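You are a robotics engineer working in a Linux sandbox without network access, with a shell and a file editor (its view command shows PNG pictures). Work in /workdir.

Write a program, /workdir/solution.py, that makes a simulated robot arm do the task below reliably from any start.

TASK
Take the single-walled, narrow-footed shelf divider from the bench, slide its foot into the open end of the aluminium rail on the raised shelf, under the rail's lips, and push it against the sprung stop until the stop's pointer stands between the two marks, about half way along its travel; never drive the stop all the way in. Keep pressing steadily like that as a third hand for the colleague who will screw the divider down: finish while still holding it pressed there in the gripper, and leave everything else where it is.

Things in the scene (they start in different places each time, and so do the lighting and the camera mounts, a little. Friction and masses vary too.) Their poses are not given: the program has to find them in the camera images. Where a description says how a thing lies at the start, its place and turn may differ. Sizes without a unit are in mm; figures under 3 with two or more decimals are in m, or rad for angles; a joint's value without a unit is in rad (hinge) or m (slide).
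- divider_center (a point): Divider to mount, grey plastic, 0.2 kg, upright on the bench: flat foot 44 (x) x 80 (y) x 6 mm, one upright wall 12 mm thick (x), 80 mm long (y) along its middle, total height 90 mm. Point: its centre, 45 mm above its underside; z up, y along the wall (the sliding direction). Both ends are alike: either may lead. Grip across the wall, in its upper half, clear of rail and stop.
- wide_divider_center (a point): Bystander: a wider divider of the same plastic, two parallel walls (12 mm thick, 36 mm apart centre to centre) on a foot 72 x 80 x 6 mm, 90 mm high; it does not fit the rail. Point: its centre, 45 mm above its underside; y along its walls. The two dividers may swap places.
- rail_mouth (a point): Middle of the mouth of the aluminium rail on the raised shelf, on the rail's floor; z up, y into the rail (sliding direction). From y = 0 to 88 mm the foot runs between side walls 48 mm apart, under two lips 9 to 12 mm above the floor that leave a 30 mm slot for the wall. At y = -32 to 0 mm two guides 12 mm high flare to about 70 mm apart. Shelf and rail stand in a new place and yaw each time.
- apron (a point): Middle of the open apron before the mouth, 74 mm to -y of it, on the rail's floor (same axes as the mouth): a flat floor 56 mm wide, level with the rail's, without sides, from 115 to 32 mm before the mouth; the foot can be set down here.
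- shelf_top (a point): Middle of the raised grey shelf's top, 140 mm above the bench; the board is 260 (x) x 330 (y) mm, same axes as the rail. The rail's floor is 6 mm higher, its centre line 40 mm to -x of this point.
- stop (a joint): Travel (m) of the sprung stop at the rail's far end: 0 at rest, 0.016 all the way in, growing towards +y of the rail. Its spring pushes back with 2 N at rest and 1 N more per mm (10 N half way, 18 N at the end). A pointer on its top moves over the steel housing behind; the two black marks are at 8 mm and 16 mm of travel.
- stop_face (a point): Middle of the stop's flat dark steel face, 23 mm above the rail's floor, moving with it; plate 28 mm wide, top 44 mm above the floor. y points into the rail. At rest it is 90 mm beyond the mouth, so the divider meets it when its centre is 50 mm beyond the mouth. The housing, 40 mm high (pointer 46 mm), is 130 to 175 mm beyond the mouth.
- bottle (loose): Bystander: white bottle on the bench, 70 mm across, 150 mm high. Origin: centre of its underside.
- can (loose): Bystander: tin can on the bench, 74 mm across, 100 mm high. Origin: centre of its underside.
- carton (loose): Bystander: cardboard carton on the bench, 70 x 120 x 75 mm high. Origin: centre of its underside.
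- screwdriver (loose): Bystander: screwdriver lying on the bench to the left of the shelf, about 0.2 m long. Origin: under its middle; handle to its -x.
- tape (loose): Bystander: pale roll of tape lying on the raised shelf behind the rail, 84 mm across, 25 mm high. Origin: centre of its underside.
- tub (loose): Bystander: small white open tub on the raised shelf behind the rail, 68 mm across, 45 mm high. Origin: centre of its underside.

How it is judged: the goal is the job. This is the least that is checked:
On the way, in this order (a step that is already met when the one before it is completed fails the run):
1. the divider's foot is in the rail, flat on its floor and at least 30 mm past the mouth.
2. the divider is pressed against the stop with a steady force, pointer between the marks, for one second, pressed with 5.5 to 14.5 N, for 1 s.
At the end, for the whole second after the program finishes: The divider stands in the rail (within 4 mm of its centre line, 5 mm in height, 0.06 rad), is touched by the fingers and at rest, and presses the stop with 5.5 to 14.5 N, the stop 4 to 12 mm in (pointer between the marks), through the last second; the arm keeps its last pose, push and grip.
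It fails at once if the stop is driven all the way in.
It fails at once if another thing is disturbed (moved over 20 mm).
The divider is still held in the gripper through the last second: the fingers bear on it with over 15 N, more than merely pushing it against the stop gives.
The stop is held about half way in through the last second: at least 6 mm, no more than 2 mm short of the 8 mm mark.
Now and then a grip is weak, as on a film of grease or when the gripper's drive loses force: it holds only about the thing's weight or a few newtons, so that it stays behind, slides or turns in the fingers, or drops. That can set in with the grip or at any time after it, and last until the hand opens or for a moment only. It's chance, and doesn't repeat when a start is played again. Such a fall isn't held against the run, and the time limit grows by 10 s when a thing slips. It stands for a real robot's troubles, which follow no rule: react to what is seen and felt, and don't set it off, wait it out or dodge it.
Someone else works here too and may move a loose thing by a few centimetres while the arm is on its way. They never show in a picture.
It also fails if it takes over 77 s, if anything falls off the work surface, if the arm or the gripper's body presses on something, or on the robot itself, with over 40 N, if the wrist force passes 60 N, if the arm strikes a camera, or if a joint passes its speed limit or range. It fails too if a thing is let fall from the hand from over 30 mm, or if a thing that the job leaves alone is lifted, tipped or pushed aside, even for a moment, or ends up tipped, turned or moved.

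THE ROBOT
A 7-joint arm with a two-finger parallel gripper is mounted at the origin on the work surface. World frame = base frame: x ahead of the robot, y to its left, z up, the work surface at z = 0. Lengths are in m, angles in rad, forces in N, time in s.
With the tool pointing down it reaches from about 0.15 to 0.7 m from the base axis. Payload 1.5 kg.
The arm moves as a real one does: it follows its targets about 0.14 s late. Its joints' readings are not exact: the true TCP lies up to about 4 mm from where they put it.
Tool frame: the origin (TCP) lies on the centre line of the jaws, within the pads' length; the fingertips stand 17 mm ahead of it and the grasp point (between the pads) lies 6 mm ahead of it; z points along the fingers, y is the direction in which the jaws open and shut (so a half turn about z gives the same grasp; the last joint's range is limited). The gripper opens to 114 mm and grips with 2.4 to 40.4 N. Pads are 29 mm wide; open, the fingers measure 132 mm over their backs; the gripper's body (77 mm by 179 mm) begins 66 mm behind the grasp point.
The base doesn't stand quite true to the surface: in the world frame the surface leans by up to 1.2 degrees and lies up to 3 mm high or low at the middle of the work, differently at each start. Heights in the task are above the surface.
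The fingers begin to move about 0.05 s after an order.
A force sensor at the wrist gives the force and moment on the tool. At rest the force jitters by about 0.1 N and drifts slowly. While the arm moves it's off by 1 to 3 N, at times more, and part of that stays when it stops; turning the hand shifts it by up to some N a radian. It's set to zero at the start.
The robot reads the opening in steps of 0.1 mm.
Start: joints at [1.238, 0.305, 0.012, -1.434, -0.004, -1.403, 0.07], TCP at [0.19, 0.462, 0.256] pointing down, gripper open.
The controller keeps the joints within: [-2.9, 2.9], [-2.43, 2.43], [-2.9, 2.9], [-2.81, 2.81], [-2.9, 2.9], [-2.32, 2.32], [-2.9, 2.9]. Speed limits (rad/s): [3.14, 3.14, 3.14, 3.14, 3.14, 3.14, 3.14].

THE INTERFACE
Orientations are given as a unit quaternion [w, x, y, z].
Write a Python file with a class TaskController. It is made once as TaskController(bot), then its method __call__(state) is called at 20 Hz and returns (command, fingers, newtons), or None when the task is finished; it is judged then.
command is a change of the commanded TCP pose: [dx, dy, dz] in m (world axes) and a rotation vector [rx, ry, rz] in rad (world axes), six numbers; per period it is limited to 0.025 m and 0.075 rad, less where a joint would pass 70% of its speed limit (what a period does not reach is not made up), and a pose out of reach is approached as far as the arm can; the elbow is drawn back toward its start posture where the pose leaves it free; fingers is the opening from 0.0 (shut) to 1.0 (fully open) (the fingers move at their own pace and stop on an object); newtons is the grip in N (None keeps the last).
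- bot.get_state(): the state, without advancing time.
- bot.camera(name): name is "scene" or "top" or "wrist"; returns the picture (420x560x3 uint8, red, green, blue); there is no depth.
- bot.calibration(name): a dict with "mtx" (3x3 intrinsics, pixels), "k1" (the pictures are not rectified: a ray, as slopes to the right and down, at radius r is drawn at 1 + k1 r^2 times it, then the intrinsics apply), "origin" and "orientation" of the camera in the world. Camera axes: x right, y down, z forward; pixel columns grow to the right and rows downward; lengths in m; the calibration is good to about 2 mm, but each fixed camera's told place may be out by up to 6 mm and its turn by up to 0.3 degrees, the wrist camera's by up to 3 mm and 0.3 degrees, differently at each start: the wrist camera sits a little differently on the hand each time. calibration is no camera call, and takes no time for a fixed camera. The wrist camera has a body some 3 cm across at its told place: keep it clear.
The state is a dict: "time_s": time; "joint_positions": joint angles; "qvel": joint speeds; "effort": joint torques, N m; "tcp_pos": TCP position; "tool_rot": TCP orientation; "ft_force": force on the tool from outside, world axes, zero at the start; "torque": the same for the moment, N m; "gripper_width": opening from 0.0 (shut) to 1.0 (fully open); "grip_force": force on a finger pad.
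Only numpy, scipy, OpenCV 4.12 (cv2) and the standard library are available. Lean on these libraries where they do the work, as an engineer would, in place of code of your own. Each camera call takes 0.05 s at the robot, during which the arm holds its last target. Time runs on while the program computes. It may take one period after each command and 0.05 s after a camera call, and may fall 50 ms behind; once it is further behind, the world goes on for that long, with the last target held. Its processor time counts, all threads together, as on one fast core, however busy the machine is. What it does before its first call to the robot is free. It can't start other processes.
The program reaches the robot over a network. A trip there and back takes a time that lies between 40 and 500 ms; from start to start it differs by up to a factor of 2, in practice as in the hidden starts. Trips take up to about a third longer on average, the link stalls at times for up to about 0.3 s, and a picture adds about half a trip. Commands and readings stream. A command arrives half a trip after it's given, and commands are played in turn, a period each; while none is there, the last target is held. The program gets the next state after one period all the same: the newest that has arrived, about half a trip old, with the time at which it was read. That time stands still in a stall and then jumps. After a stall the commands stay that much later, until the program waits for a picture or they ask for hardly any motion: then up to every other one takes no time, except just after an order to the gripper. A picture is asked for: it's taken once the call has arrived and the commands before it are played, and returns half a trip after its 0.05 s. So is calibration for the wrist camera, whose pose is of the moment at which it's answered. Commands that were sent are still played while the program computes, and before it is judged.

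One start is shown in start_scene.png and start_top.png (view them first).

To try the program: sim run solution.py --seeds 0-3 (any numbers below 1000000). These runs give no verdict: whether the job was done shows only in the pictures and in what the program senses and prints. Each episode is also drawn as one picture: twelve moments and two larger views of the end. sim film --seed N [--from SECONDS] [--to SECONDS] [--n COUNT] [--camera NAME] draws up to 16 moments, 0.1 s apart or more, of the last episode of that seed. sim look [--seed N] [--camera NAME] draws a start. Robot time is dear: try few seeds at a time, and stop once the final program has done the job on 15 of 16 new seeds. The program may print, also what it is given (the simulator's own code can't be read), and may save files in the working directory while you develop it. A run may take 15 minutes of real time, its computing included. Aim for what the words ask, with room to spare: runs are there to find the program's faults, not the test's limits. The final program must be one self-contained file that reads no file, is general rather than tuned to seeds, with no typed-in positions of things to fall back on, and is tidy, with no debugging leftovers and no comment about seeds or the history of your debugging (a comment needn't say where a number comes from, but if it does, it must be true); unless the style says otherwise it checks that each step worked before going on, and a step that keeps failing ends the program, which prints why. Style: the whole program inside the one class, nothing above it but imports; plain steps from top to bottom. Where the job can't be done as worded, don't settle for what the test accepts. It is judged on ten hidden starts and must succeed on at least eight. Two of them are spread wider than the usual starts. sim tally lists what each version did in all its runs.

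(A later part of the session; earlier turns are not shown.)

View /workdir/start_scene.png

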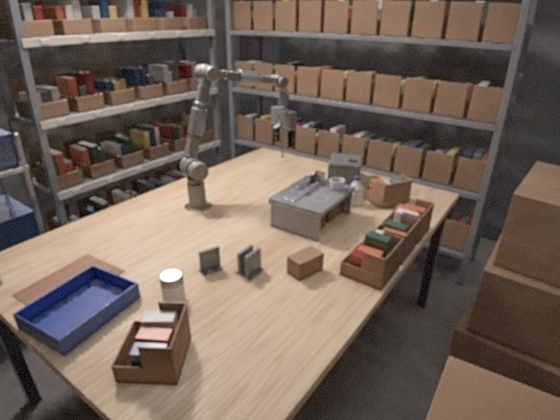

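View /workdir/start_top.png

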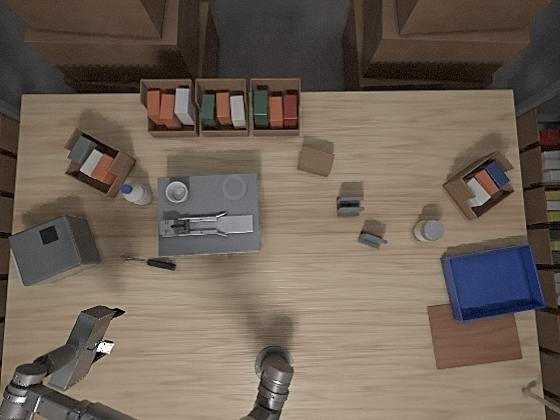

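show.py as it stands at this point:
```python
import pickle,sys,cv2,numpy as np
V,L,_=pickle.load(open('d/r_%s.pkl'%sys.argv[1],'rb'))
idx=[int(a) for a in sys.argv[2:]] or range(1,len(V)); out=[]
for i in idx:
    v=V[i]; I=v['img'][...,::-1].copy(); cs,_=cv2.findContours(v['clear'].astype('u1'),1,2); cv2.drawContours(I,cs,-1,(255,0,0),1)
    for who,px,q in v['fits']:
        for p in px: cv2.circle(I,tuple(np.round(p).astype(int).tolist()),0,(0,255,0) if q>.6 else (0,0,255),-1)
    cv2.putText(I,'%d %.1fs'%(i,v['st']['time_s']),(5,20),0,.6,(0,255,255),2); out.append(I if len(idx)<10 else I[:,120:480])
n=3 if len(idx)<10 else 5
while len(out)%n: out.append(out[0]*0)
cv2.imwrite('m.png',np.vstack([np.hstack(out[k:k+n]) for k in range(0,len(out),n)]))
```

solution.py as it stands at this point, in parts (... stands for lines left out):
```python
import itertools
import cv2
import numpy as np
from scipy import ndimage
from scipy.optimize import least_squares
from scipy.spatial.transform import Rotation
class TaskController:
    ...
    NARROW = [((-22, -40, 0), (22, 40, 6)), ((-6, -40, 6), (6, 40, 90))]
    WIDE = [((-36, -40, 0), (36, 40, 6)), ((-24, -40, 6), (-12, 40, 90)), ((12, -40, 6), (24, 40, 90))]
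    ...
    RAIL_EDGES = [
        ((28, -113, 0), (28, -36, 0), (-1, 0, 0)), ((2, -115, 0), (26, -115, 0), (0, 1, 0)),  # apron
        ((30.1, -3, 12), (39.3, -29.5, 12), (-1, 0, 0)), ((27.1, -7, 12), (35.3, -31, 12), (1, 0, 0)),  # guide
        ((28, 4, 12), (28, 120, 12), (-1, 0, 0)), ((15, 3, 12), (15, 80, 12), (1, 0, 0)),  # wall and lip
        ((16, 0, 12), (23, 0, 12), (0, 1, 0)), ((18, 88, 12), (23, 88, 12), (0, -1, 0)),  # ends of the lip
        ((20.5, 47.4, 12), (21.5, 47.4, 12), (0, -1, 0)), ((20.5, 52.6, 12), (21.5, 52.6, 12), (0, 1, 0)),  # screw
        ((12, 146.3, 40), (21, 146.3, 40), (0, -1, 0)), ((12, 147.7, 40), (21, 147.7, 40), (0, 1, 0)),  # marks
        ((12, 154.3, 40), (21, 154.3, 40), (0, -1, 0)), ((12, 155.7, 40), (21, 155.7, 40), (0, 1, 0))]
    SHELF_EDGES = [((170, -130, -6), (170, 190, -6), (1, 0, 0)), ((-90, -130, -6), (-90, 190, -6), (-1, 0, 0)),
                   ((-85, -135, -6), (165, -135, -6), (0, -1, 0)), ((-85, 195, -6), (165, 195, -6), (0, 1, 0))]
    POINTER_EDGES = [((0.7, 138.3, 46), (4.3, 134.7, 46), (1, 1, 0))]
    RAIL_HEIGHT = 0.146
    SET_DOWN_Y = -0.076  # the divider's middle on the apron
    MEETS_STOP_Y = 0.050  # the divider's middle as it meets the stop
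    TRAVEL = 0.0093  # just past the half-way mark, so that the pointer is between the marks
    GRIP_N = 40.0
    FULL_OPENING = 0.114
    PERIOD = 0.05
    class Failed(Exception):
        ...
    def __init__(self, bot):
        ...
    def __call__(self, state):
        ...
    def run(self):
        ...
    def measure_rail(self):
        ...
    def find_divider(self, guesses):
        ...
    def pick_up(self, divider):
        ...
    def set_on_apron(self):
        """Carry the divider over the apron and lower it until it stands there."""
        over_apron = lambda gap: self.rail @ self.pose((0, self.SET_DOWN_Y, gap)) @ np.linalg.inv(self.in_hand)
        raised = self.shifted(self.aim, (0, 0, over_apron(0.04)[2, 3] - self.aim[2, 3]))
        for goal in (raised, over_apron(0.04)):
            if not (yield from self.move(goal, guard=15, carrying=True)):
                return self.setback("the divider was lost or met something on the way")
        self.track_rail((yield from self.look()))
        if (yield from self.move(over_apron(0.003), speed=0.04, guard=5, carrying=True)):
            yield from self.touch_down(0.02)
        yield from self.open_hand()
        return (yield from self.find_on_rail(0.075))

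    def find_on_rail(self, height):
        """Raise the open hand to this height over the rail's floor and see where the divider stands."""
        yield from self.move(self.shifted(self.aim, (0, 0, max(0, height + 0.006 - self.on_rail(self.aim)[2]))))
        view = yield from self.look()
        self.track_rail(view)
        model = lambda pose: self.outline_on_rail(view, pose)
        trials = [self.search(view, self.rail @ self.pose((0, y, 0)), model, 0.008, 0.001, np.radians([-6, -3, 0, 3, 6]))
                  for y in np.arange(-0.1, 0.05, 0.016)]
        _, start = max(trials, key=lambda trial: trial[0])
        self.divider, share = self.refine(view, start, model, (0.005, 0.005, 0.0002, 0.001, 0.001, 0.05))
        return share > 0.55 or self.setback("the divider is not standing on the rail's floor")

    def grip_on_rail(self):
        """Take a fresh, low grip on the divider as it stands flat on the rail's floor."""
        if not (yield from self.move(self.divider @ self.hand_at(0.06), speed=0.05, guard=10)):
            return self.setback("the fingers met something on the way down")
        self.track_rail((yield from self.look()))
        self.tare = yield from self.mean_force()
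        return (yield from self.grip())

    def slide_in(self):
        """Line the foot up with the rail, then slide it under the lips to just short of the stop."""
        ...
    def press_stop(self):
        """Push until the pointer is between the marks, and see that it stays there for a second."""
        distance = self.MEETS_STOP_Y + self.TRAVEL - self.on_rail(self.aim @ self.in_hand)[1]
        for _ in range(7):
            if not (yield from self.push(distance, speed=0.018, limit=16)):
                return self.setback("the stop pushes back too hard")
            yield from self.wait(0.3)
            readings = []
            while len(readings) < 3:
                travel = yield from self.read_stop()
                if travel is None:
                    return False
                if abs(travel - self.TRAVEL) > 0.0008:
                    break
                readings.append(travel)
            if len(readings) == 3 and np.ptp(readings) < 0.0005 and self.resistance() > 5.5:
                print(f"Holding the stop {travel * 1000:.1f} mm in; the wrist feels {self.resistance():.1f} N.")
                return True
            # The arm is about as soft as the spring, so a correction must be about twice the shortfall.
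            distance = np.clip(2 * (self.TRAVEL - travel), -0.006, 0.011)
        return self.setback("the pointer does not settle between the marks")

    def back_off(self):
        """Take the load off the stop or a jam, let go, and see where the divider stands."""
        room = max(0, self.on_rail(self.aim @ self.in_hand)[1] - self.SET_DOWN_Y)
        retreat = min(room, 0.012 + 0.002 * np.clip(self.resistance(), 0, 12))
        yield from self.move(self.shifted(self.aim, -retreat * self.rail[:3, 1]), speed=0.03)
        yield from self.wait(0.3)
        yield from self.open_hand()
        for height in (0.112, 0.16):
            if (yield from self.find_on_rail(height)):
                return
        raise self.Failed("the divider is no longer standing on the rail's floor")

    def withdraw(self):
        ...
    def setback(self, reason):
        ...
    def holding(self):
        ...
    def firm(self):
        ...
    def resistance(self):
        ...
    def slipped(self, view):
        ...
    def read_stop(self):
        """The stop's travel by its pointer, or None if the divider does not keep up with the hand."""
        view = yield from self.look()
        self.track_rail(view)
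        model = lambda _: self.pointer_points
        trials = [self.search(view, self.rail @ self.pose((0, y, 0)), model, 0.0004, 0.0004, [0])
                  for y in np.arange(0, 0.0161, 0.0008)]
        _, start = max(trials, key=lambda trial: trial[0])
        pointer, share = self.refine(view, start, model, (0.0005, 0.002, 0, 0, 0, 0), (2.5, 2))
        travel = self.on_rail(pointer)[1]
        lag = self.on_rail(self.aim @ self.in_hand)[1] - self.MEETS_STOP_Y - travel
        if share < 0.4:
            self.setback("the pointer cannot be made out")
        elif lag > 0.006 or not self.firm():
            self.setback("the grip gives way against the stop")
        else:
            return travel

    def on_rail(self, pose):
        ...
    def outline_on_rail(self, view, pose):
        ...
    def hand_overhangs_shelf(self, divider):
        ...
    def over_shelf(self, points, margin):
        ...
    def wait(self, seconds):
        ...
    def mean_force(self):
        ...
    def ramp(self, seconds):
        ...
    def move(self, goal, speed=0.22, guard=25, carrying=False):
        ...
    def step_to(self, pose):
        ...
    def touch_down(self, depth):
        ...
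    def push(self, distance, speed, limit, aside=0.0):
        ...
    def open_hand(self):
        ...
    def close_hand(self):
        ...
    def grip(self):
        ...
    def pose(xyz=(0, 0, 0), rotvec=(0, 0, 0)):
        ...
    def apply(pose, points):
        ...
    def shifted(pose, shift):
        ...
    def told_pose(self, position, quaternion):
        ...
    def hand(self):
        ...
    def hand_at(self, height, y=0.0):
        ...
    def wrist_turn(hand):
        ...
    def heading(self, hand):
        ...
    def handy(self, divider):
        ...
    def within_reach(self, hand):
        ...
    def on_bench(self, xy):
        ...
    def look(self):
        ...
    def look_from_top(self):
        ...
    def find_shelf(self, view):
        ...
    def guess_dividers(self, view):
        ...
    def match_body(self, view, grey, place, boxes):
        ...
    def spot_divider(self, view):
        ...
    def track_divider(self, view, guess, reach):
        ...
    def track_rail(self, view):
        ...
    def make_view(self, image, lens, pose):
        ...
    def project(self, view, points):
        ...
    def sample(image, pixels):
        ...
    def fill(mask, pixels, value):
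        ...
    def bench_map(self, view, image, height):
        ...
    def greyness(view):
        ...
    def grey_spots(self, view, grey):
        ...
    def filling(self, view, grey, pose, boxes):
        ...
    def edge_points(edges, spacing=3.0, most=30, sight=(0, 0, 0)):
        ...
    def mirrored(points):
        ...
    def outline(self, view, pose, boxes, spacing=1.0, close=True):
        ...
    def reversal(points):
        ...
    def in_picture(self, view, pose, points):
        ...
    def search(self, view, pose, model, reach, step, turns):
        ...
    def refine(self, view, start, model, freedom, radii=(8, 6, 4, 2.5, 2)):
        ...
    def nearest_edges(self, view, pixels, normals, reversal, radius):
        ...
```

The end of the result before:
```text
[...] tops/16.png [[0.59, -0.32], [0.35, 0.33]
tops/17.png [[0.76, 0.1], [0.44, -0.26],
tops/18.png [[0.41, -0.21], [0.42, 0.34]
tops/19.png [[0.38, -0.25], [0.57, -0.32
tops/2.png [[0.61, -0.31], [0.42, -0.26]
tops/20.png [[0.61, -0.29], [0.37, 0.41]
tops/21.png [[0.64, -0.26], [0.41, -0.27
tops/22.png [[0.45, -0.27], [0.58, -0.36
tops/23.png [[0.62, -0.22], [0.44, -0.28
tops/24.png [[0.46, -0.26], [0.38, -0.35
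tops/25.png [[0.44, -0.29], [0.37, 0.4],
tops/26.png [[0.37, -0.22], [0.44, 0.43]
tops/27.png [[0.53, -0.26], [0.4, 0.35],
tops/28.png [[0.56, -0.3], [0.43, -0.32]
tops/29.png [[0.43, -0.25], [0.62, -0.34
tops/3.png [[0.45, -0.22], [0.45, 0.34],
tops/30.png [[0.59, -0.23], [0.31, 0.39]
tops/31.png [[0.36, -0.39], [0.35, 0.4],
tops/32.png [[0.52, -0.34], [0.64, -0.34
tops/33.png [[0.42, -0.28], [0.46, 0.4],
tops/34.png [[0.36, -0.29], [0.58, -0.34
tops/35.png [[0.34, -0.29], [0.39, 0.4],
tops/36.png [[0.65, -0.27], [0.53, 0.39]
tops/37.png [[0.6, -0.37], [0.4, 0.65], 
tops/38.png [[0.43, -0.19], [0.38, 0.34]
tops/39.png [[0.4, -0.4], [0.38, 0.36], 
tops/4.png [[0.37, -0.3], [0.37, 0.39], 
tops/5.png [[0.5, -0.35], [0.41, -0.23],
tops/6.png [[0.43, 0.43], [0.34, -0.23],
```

```bash
cd /workdir; python3 - <<'E'
s=open('solution.py').read()
def rep(a,b):
    global s
    assert s.count(a)==1,a
    s=s.replace(a,b)
rep('''        yield from self.wait(0.3)
        yield from self.open_hand()
        for height''','''        self.track_rail((yield from self.look()))
        held, y = self.holding(), self.on_rail(self.aim @ self.in_hand)[1]
        yield from self.open_hand()
        if held and y > -0.02:
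            self.divider = self.rail @ self.pose((0, y, 0))
            return
        for height''')
rep('''            self.setback("the grip gives way''','''            self.in_hand = self.in_hand @ self.pose((0, -lag, 0))
            self.setback("the grip gives way''')
rep("return share > 0.55 or self.setback(\"the divider is not standing","return share > 0.5 or self.setback(\"the divider is not standing")
open('solution.py','w').write(s)
E
cat solution.py devtail.py > dev.py; mkdir -p old; mv d/r_* old; sim run dev.py --seeds 21-26; grep -h -E "SETBACK|read_stop|find_on|grip |track_div" d/r_*.txt | cut -c1-90
```

```text
seed 21: ran (40.2 s, 1.44 s of it while the program computed)
  peaks (forces smoothed over 0.04 s; joint_speed as a share of its limit): {'wrist_N': 12.88, 'joint_speed': 0.3}
  printed:
    log 578_210
    26.4 s: the fingers have no firm hold on the wall.
    Holding the stop 8.7 mm in; the wrist feels 12.4 N.
seed 22: ran (42.56 s, 1.57 s of it while the program computed)
  peaks (forces smoothed over 0.04 s; joint_speed as a share of its limit): {'wrist_N': 11.47, 'joint_speed': 0.38}
  printed:
    log 589_073
    Holding the stop 9.1 mm in; the wrist feels 11.2 N.
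seed 23: ran (36.73 s, 1.4 s of it while the program computed)
  peaks (forces smoothed over 0.04 s; joint_speed as a share of its limit): {'wrist_N': 13.86, 'joint_speed': 0.34}; upsets: ['divider was moved 27 mm at 5.2 s']
  printed:
    log 492_116
    12.3 s: the fingers have no firm hold on the wall.
    Holding the stop 9.0 mm in; the wrist feels 12.5 N.
seed 24: ran (34.42 s, 1.42 s of it while the program computed)
  peaks (forces smoothed over 0.04 s; joint_speed as a share of its limit): {'wrist_N': 13.35, 'joint_speed': 0.39}; upsets: ['divider was moved 35 mm at 5.1 s']
  printed:
    log 480_208
    Holding the stop 8.8 mm in; the wrist feels 11.8 N.
seed 25: ran (62.15 s, 4.99 s of it while the program computed)
  peaks (forces smoothed over 0.04 s; joint_speed as a share of its limit): {'wrist_N': 6.53, 'joint_speed': 0.4}
  printed:
    log 492_011
    22.8 s: the divider is not standing on the rail's floor.
    43.1 s: the divider is no longer under the hand.
    Gave up: the narrow divider is not to be seen standing on the bench.
seed 26: ran (40.13 s, 1.2 s of it while the program computed)
  peaks (forces smoothed over 0.04 s; joint_speed as a share of its limit): {'wrist_N': 13.18, 'joint_speed': 0.42}
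  printed:
    log 499_139
    Holding the stop 9.1 mm in; the wrist feels 11.8 N.
seed 21 drawn, picture: /workdir/pics/film_14_21.png
seed 22 drawn, picture: /workdir/pics/film_14_22.png
seed 23 drawn, picture: /workdir/pics/film_14_23.png
seed 24 drawn, picture: /workdir/pics/film_14_24.png
seed 25 drawn, picture: /workdir/pics/film_14_25.png
seed 26 drawn, picture: /workdir/pics/film_14_26.png
6 run
 8.26      track_divider 0.78 onrail [ -56.9 -461.9 -150.5    0.3    0.5    8.9] 
10.57      track_divider 0.78 onrail [ -56.8 -461.5 -148.2    0.7    0.2    8.8] 
11.61      grip 0.82 onrail [ -57.9 -462.4 -148.5    0.2    0.5    8.8] 
19.48      find_on_rail 0.76 world [479.3 121.5 146.6   0.6  -0.5   1.5] 
22.04      grip 0.76 onrail [  0.  -75.8   0.    0.    0.    0.4] 
28.87      read_stop 1.00 onrail [ 0.   3.9 -0.   0.   0.  -0. ] 
30.66      read_stop 1.00 onrail [-0.   7.5  0.   0.   0.  -0. ] 
32.05      read_stop 1.00 onrail [0.  8.8 0.  0.  0.  0. ] 
32.52      read_stop 1.00 onrail [ 0.   8.7  0.   0.   0.  -0. ] 
33.02      read_stop 1.00 onrail [ 0.   8.8  0.  -0.   0.  -0. ] 
10.53      track_divider 0.81 onrail [ -65.  -281.3 -149.1   -0.2   -0.6  134.7] 
12.82      track_divider 0.86 onrail [ -64.6 -281.7 -149.     0.6    0.4  -45. ] 
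13.89      grip 0.90 onrail [ -66.2 -280.2 -149.1    0.2    0.9  -45.4] 
22.83      find_on_rail 0.48 world [486.5 -72.1 148.1  -0.8   1.3  -3. ] 
22.83 SETBACK the divider is not standing on the rail's floor
43.11      track_divider 0.36 onrail [  95.4 -296.3 -145.9    0.    -0.    94.5] 
43.11 SETBACK the divider is no longer under the hand
 9.11      track_divider 0.88 onrail [ 200.3 -292.  -148.8   -0.1   -0.5  150.1] 
11.29      track_divider 0.89 onrail [ 200.3 -291.1 -147.3   -0.     0.6  -29.9] 
12.31 SETBACK the fingers have no firm hold on the wall
13.52      grip 0.81 onrail [ 200.4 -291.5 -147.7    0.1    0.7  -30.1] 
22.31      find_on_rail 0.66 world [474.3  46.9 150.   -0.9  -0.3 -10.9] 
24.52      grip 0.85 onrail [ -0.  -74.2  -0.9  -0.   -0.1  -0.7] 
31.23      read_stop 1.00 onrail [-0.5  3.4  0.  -0.   0.  -0. ] 
33.04      read_stop 1.00 onrail [-0.5  7.7  0.   0.   0.  -0. ] 
34.41      read_stop 1.00 onrail [-0.4  9.  -0.   0.   0.   0. ] 
34.88      read_stop 1.00 onrail [-0.5  9.  -0.  -0.   0.  -0. ] 
35.34      read_stop 1.00 onrail [-0.5  9.  -0.   0.   0.   0. ] 
10.30      track_divider 0.84 onrail [-181.5 -336.7 -147.1    0.4   -0.7   55.3] 
12.57      track_divider 0.81 onrail [-182.2 -335.9 -154.1   -0.     0.9 -124.8] 
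13.64      grip 0.68 onrail [-182.9 -336.4 -154.2   -0.5    0.7 -124.6] 
25.08      find_on_rail 0.73 world [509.1  62.1 144.   -0.3   0.3   6.1] 
27.45      grip 0.87 onrail [ -2.5 -74.1  -0.3  -0.   -0.   -0.7] 
34.40      read_stop 0.95 onrail [ 0.4  3.7  0.   0.   0.  -0. ] 
36.27      read_stop 1.00 onrail [ 0.3  7.7  0.  -0.   0.   0. ] 
37.68      read_stop 1.00 onrail [ 0.3  9.2 -0.   0.   0.   0. ] 
38.21      read_stop 1.00 onrail [ 0.3  9.2 -0.   0.   0.  -0. ] 
38.73      read_stop 1.00 onrail [ 0.3  9.1 -0.  -0.   0.  -0. ] 
10.20      track_divider 0.84 onrail [ 171.2 -467.3 -148.7    0.5    0.4   59.8] 
12.40      track_divider 0.85 onrail [ 171.2 -467.1 -148.3   -0.6   -0.5 -119.8] 
13.43      grip 0.83 onrail [ 171.2 -467.4 -148.5   -0.7   -0.4 -120.1] 
24.07      find_on_rail 0.83 world [554.8 131.4 146.7  -0.8   0.8 -10.8] 
26.38 SETBACK the fingers have no firm hold on the wall
27.73      grip 0.84 onrail [  0.8 -75.7   0.3  -0.   -0.3   0.1] 
34.52      read_stop 0.85 onrail [-0.3  3.1 -0.   0.   0.   0. ] 
36.36      read_stop 0.85 onrail [-0.2  6.9 -0.   0.   0.   0. ] 
37.84      read_stop 0.80 onrail [-0.3  8.7 -0.   0.   0.  -0. ] 
38.32      read_stop 0.80 onrail [-0.3  8.7 -0.   0.   0.  -0. ] 
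38.80      read_stop 0.80 onrail [-0.3  8.7 -0.   0.   0.   0. ] 
12.02      track_divider 0.75 onrail [-170.8 -314.1 -146.1   -0.     0.6   16.6] 
14.30      track_divider 0.76 onrail [-171.2 -312.9 -148.1   -0.    -0.6 -163.2] 
15.42      grip 0.79 onrail [-171.9 -313.  -148.3   -0.    -0.5 -163.4] 
27.56      find_on_rail 0.76 world [593.    2.9 143.2  -0.    0.1   5.5] 
29.93      grip 0.79 onrail [ -0.2 -74.3  -0.   -0.   -0.   -0. ] 
36.83      read_stop 0.85 onrail [ 0.1  3.4 -0.  -0.   0.   0. ] 
38.71      read_stop 0.65 onrail [-0.1  7.7 -0.  -0.   0.   0. ] 
40.12      read_stop 0.80 onrail [ 0.1  9.  -0.   0.   0.   0. ] 
40.63      read_stop 0.80 onrail [ 0.  9. -0. -0.  0. -0.] 
41.15      read_stop 0.80 onrail [-0.   9.1 -0.  -0.   0.  -0. ]
```

```bash
cd /workdir; cat d/r_492_011.txt | cut -c1-150; head -40 d/r_589_073.txt | grep look; python3 show.py 492_011 6 7 8 9 10 11 12 13 14
```

View /workdir/m.png

```text
 5.01 look 1 [498.6  22.  372.3 179.7  -0.1  85.7] err [ 3.7 -1.   0.3] F [ 0.1 -0.   0.1] w 114.0 g 0.0 q7 -1.42 qv 0.034
 5.01      measure_rail 0.89 world [490.5 -13.6 146.4  -0.8   1.3  -2.8] 
 8.53 look 2 [ 412. -295.  241. -180.    0.   36.] err [-0. -0. -0.] F [0.1 0.3 0.1] w 60.1 g 0.0 q7 -1.25 qv 0.008
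 8.53      spot_divider 0.89 onrail [ -65.2 -280.8 -149.1   -0.2   -0.3  135.1] 
 8.53      spot_divider 0.56 onrail [ -75.5 -269.3 -148.6   -0.4    0.7  133.3] 
 8.53      spot_divider 0.77 onrail [  67.2 -281.6 -156.2    0.2    0.2    4.5] 
 8.53      spot_divider 0.73 onrail [  80.9 -274.8 -140.3    0.7   -0.1    3.6] 
 8.53      spot_divider 0.28 onrail [-111.9  -80.5 -146.3    0.     0.1   53. ] 
 8.53      spot_divider 0.33 onrail [-106.9  -60.8 -143.8    0.1    0.1  145.1] 
 8.53      spot_divider 0.00 onrail [  26.9 -517.9 -145.8    0.     0.   100. ] 
 8.53      spot_divider 0.38 onrail [  18.4 -471.3 -144.4   -0.    -0.    89.5] 
10.53 look 3 [ 411.5 -292.   131.  -179.4    1.2   42.4] err [ 0.1 -0.1  0.2] F [-0.2  0.1  0.1] w 46.0 g 0.0 q7 -1.32 qv 0.023
10.53      track_divider 0.81 onrail [ -65.  -281.3 -149.1   -0.2   -0.6  134.7] 
12.82 look 4 [ 410.5 -293.    74.1 -179.     1.3   41.9] err [-0.1  0.1 -0.5] F [0.2 0.1 0.3] w 46.0 g 0.0 q7 -1.30 qv 0.010
12.82      track_divider 0.86 onrail [ -64.6 -281.7 -149.     0.6    0.4  -45. ] 
13.89 look 5 [ 410.7 -293.2   73.8 -179.     1.3   41.9] err [ 0.1 -0.2 -0.3] F [ 0.5 -0.5  0.3] w 11.8 g 40.0 q7 -1.29 qv 0.013
13.89      grip 0.90 onrail [ -66.2 -280.2 -149.1    0.2    0.9  -45.4] 
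14.95 look 6 [ 410.5 -293.    89.3 -179.     1.3   41.9] err [-0.1  0.2  0.5] F [ 0.   0.3 -2.1] w 11.8 g 40.0 q7 -1.28 qv 0.006
19.12 look 7 [ 491.5  -86.1  258.9 -178.7    0.8   87.4] err [0.3 1.5 0.2] F [-0.1 -0.2 -2.1] w 11.8 g 40.0 q7 -1.58 qv 0.010
19.12      track_rail 0.87 world [489.4 -11.  147.3  -0.8   1.3  -2.6] 
22.83 look 8 [ 489.1  -87.   229.  -178.7    0.8   87.3] err [-0.3 -1.5 -0.3] F [ 0.2 -0.1  0.1] w 36.1 g 0.0 q7 -1.61 qv 0.007
22.83      track_rail 0.91 world [489.6 -12.5 147.3  -0.8   1.3  -2.7] 
22.83      find_on_rail 0.48 world [486.5 -72.1 148.1  -0.8   1.3  -3. ] 
22.83 SETBACK the divider is not standing on the rail's floor
26.22 look 10 [ 416.  -292.4  243.9 -179.4    1.2   42.3] err [0.7 0.1 0.2] F [0.  0.2 0.1] w 60.1 g 0.0 q7 -1.32 qv 0.031
26.22      spot_divider 0.69 onrail [  62.3 -275.5 -134.1    0.1   -0.3    4.1] 
26.22      spot_divider 0.64 onrail [  81.  -275.5 -140.7    1.     0.2    3.5] 
26.22      spot_divider 0.32 onrail [-106.   -87.2 -146.     0.1   -0.    56. ] 
26.22      spot_divider 0.53 onrail [-111.3  -59.5 -144.9   -0.     0.   142.3] 
31.38 look 11 [ 349.3  396.4  240.2 -179.1    1.2   67.3] err [-0.8  0.   0.1] F [-0.   0.   0.3] w 60.1 g 0.0 q7 -0.20 qv 0.007
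31.38      spot_divider 0.39 onrail [  -4.2  455.  -142.7   -0.     0.3   44.2] 
31.38      spot_divider 0.33 onrail [   7.4  468.5 -144.8   -0.1   -0.   131.3] 
31.38      spot_divider 0.63 onrail [-156.8  421.1 -153.     0.3   -0.6  160.9] 
31.38      spot_divider 0.36 onrail [-129.7  403.5 -155.2   -0.1    0.2  142.2] 
31.38      spot_divider 0.42 onrail [ -23.4  290.8 -148.4   -0.    -0.1    3.1] 
31.38      spot_divider 0.39 onrail [ -26.2  253.2 -146.8    0.     0.    79.7] 
31.38      spot_divider 0.51 onrail [-157.9  253.5 -147.9    0.1    0.3    4.1] 
31.38      spot_divider 0.54 onrail [-149.6  264.3 -145.9   -0.    -0.1    6. ] 
35.36 look 12 [189.4  12.2 248.2 179.2   1.3  -2.7] err [-0.  -0.2  0. ] F [0.1 0.3 0.1] w 60.1 g 0.0 q7 0.41 qv 0.032
35.36      spot_divider 0.53 onrail [-169.    -6.7 -145.2    0.    -0.     2.4] 
35.36      spot_divider 0.28 onrail [-210.4   30.1 -155.8    0.    -0.5    1.8] 
35.36      spot_divider 0.45 onrail [-190.3  184.5 -148.8   -0.    -0.3    1.8] 
35.36      spot_divider 0.68 onrail [-173.1  194.2 -145.6    0.1   -0.    91.6] 
40.07 look 13 [ 292.9 -546.5  253.9  178.6   -0.6  -82.7] err [0.1 0.  0. ] F [0.5 0.4 0. ] w 60.1 g 0.0 q7 0.34 qv 0.017
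40.07      spot_divider 0.94 onrail [ -99.5 -647.9 -148.1   -0.     0.4   11.8] 
40.07      spot_divider 0.61 onrail [-113.2 -646.6 -144.     0.3    0.2  101.4] 
40.07      spot_divider 0.81 onrail [  86.8 -294.2 -144.8    0.     0.    94.5] 
40.07      spot_divider 0.37 onrail [  88.3 -298.  -144.9   -0.     0.    46. ] 
40.07      spot_divider 0.51 onrail [  61.1 -544.  -146.9   -0.     0.   167.7] 
40.07      spot_divider 0.56 onrail [  73.1 -546.7 -144.9    0.     0.    -9.7] 
43.11 look 14 [ 561.3 -313.9  132.6  179.3    1.4    1.7] err [-0.9 -1.7 -0. ] F [-0.   0.4  0.1] w 46.0 g 0.0 q7 -0.40 qv 0.032
43.11      track_divider 0.36 onrail [  95.4 -296.3 -145.9    0.    -0.    94.5] 
43.11      spot_divider 0.69 onrail [  43.9 -280.8 -151.6   -0.1    0.5    4.6] 
43.11      spot_divider 0.75 onrail [  84.9 -279.  -148.7    0.4   -0.4    3.7] 
43.11 SETBACK the divider is no longer under the hand
46.34 look 16 [ 545.1 -297.6  245.8  179.2    1.2    1.9] err [1.9 1.3 0.2] F [0.3 0.5 0. ] w 60.1 g 0.0 q7 -0.42 qv 0.011
46.34      spot_divider 0.49 onrail [  63.1 -264.9 -155.2    0.1    0.3    3.8] 
46.34      spot_divider 0.72 onrail [  84.2 -280.  -149.3    0.4   -0.1    3.5] 
46.34      spot_divider 0.41 onrail [-135.9  -40.8 -146.3   -0.    -0.    85.8] 
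46.34      spot_divider 0.35 onrail [-109.4  -58.1 -145.4   -0.     0.1   90.1] 
46.34      spot_divider 0.65 onrail [  24.6 -525.9 -145.9   -0.    -0.    78.8] 
46.34      spot_divider 0.46 onrail [  40.5 -516.7 -145.6   -0.     0.    48.3] 
48.97 look 17 [ 534.6 -310.   242.4 -178.9    1.4   67.3] err [-2.2  0.3 -0.3] F [0.4 0.4 0.1] w 60.1 g 0.0 q7 -1.55 qv 0.030
48.97      spot_divider 0.60 onrail [  94.6 -275.5 -125.5   -0.8    0.2    3.1] 
48.97      spot_divider 0.57 onrail [  68.6 -278.4 -151.     0.3    1.8    4.1] 
48.97      spot_divider 0.27 onrail [-110.6 -200.2 -150.5   -0.     0.1    4.3] 
48.97      spot_divider 0.29 onrail [-156.6 -167.6 -148.3    0.     0.1    4.1] 
54.33 look 18 [ 351.3  396.5  240.1 -179.2    1.1   67.4] err [ 1.2  0.1 -0. ] F [ 0.1 -0.   0. ] w 60.1 g 0.0 q7 -0.20 qv 0.009
54.33      spot_divider 0.29 onrail [  -2.4  453.6 -149.3   -0.2   -0.1   39.4] 
54.33      spot_divider 0.41 onrail [  -5.9  477.7 -147.6    0.    -0.1   36.3] 
54.33      spot_divider 0.65 onrail [-156.6  421.2 -152.6    0.3   -0.8  160.8] 
54.33      spot_divider 0.39 onrail [-177.8  428.6 -154.9    0.2   -0.3  161.2] 
54.33      spot_divider 0.42 onrail [-177.9  275.2 -145.    -0.    -0.6    5.9] 
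54.33      spot_divider 0.36 onrail [-153.9  295.8 -152.     0.    -0.     1.7] 
54.33      spot_divider 0.28 onrail [ -20.8  300.5 -146.6   -0.    -0.    10.7] 
54.33      spot_divider 0.31 onrail [  -8.2  271.1 -146.2    0.    -0.   142.4] 
60.66 look 19 [ 550.7 -284.9  244.2  178.7   -0.8  -92.7] err [ 0.  -0.1  0. ] F [ 0.9  0.4 -0.1] w 60.1 g 0.0 q7 1.16 qv 0.011
60.66      spot_divider 0.60 onrail [  82.  -282.2 -131.3    0.1   -0.2    4. ] 
60.66      spot_divider 0.83 onrail [  88.6 -281.1 -146.5    0.2    0.1    3.7] 
 3.92 look 1 [589.8 108.8 374.3 179.8  -0.2  93.7] err [ 2.9 -0.1  2.3] F [ 0.4 -0.1  0.1] w 114.0 g 0.0 q7 -1.39 qv 0.029
10.00 look 2 [ 448.7 -258.1  240.7  179.9   -0.   -66.1] err [ 0.7 -0.1 -0.3] F [0.7 1.7 0.1] w 60.1 g 0.0 q7 0.63 qv 0.011
12.02 look 3 [ 447.5 -252.8  125.6  179.5    0.   -67.7] err [ 0.  -0.1  0.2] F [0.6 1.6 0. ] w 46.0 g 0.0 q7 0.68 qv 0.027
14.30 look 4 [ 447.3 -251.8   68.6  179.2    0.   -68.1] err [-0.1  0.1 -0.6] F [ 0.7  1.8 -0. ] w 46.0 g 0.0 q7 0.72 qv 0.012
15.42 look 5 [ 447.1 -251.9   68.1  179.2    0.   -68.2] err [-0.2 -0.1 -0.4] F [ 0.5  1.5 -1.7] w 11.8 g 40.0 q7 0.73 qv 0.008
16.48 look 6 [ 447.2 -251.8   83.9  179.3    0.   -68.1] err [0.1 0.1 0.7] F [ 0.7  1.7 -1.9] w 11.8 g 40.0 q7 0.73 qv 0.007
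23.49 look 7 [ 594.8    1.8  256.4 -179.9   -0.    95.3] err [ 0.2 -0.   0.2] F [ 0.1 -0.4 -1.8] w 11.8 g 40.0 q7 -1.51 qv 0.009
27.56 look 8 [ 592.1    2.4  223.7 -179.8    0.    95.4] err [-0.2 -0.  -0.4] F [-0.1 -0.5  0.1] w 36.1 g 0.0 q7 -1.57 qv 0.010
28.77 look 9 [ 593.     2.9  210.  -180.     0.    95.5] err [ 0.3 -0.   0.8] F [ 0.2 -0.6 -0. ] w 36.1 g 0.0 q7 -1.57 qv 0.006
29.93 look 10 [ 592.6    2.9  209.5 -179.9    0.    95.5] err [-0.4 -0.  -0.5] F [ 0.4 -0.4  2.4] w 11.8 g 39.9 q7 -1.57 qv 0.005
31.49 look 11 [ 591.6   26.7  209.3 -179.9    0.1   95.4] err [ 1.1 -0.4 -0.2] F [ 0.8 -1.6  4.3] w 11.8 g 39.9 q7 -1.53 qv 0.007
34.81 look 12 [ 581.5  121.3  209.  -179.8   -0.1   95.4] err [-0.6  0.7  0.6] F [ 0.3 -0.2 -0.5] w 11.8 g 39.9 q7 -1.37 qv 0.005
36.83 look 13 [ 580.8  129.1  209.2 -179.8    0.5   95.2] err [ 0.7 -5.9  0.3] F [ 2.  -6.5  0.9] w 11.8 g 39.9 q7 -1.35 qv 0.001
38.71 look 14 [ 580.5  133.2  209.3 -179.8    0.6   95.2] err [ 0.8 -6.8  0.1] F [  2.1 -10.3   1.1] w 11.8 g 39.9 q7 -1.35 qv 0.001
40.12 look 15 [ 580.4  134.7  209.  -179.8    0.3   95.3] err [ 0.2 -1.7 -0.2] F [  2.3 -11.7   0.7] w 11.8 g 39.9 q7 -1.35 qv 0.001
```

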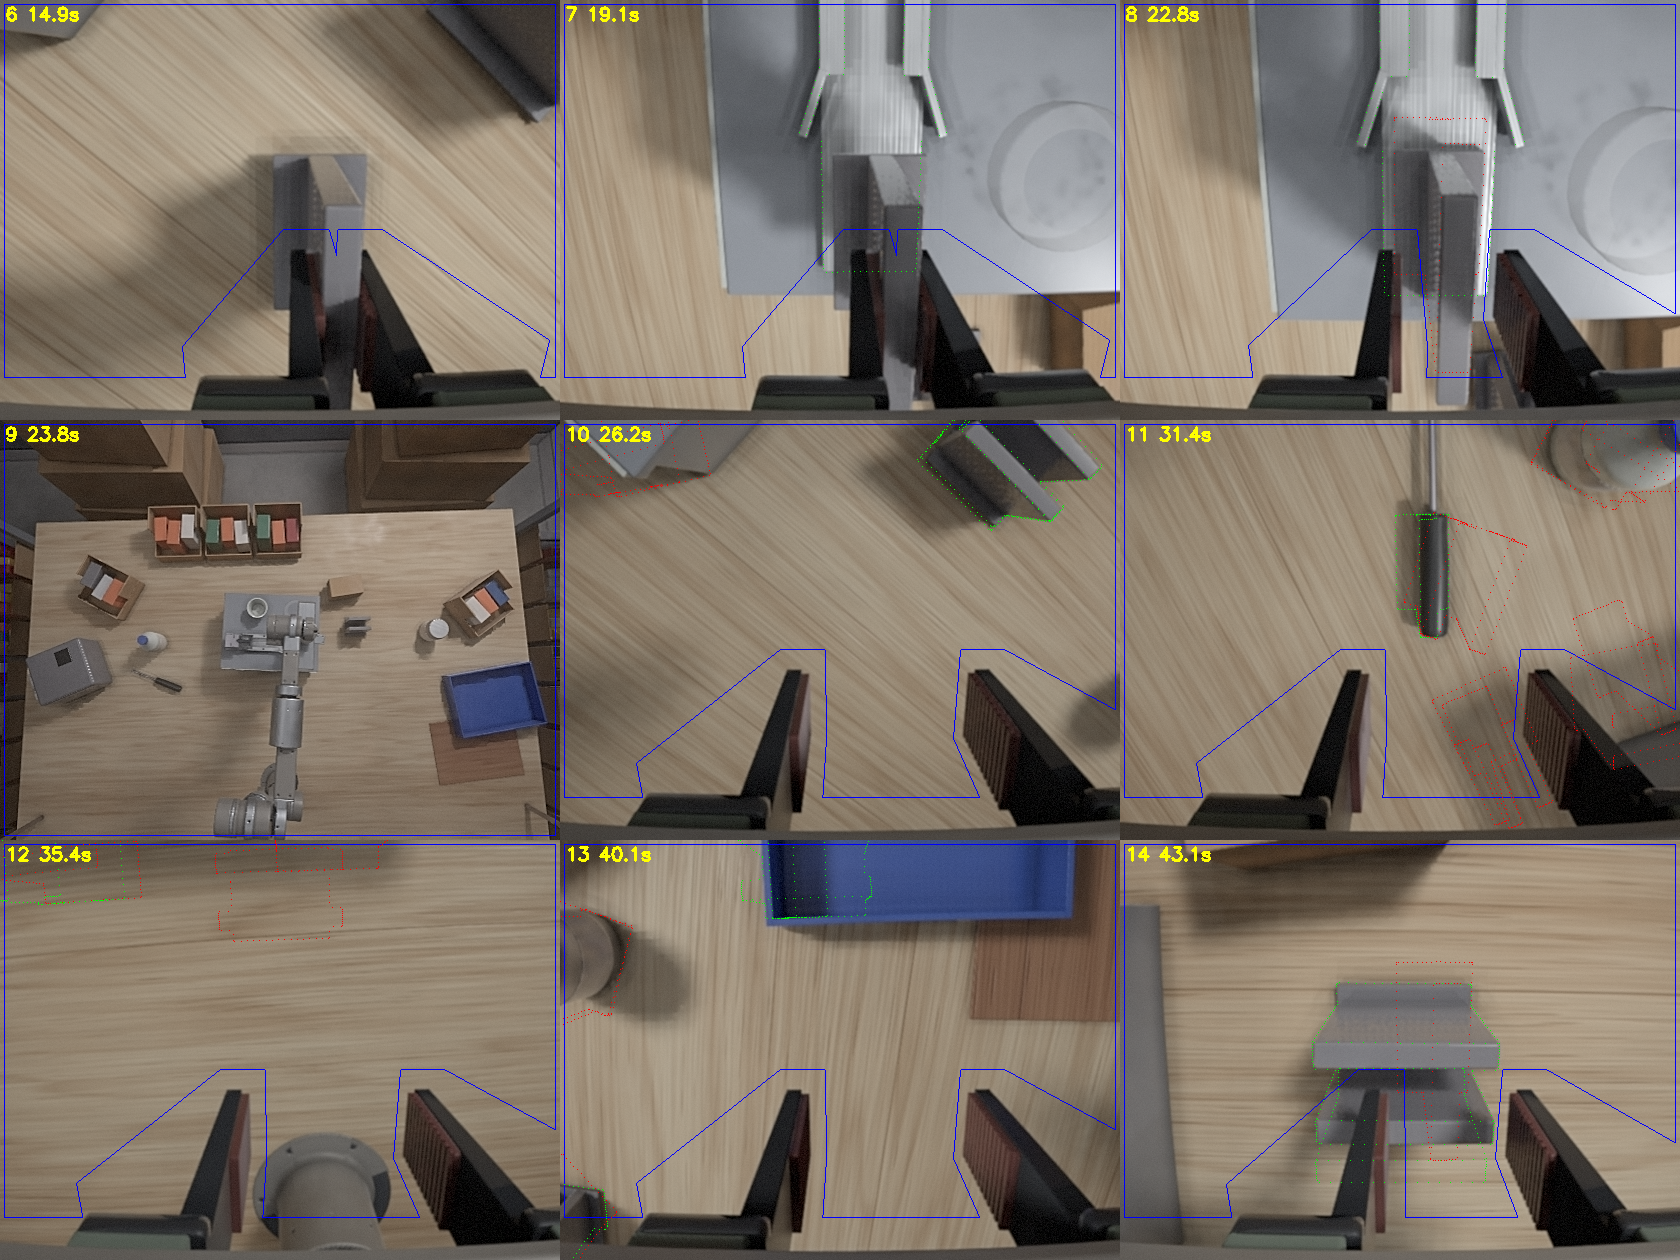

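```bash
cd /workdir; python3 - <<'E'
import pickle,glob,numpy as np
np.set_printoptions(precision=3,suppress=True)
S=[]
for f in glob.glob('d/r_*.pkl'):
    V,L,_=pickle.load(open(f,'rb')); S+=[s for s,_,_ in L]
    g=[(round(s['time_s'],2),round(s['grip_force'])) for s,_,o in L if o==0 and s['gripper_width']<.11 and s['grip_force']<35]
    print(f,g[:3],g[-3:])
q=np.array([s['joint_positions'] for s in S]); p=np.array([s['tcp_pos'] for s in S]); print(q.min(0),q.max(0))
m=abs(q[:,2])<.15; q=q[m];p=p[m]; a=q[:,1]; b=q[:,1]-q[:,3]
print(np.linalg.lstsq(np.c_[np.sin(a),np.sin(b),np.cos(a),np.cos(b),a*0+1],np.hypot(*p[:,:2].T))[0],np.linalg.lstsq(np.c_[np.cos(a),np.cos(b),np.sin(a),np.sin(b),a*0+1],p[:,2])[0])
V,L=pickle.load(open('d/q_0.453_0.242.pkl','rb'))
for v in V[7:]: print(v['st']['joint_positions'],v['st']['tcp_pos'])
E
```

```text
d/r_578_210.pkl [(25.85, 16), (26.05, 22), (26.1, 12)] [(26.1, 12), (26.15, 11), (27.18, 15)]
d/r_480_208.pkl [] []
d/r_492_011.pkl [(13.32, 0)] [(13.32, 0)]
d/r_492_116.pkl [(12.04, 15), (12.09, 10)] [(12.04, 15), (12.09, 10)]
d/r_499_139.pkl [] []
d/r_589_073.pkl [(14.85, 0)] [(14.85, 0)]
[-0.905 -0.407 -0.635 -2.112 -0.184 -1.928 -2.281] [ 1.24   0.929  0.401 -0.362  0.252 -0.871  1.156]
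[ 0.453  0.433  0.025 -0.004 -0.087] [ 0.45   0.374  0.003 -0.02  -0.092]
[-0.543  0.959  0.523 -0.151 -0.466 -2.051 -2.366] [ 0.608 -0.36   0.3  ]
[-0.612  0.824  0.327 -0.755 -0.227 -1.589 -2.305] [ 0.608 -0.359  0.191]
[-0.598  0.845  0.258 -0.889 -0.184 -1.426 -2.314] [ 0.608 -0.359  0.126]
[-0.573  0.852  0.2   -0.876 -0.141 -1.425 -2.335] [ 0.608 -0.359  0.125]
```

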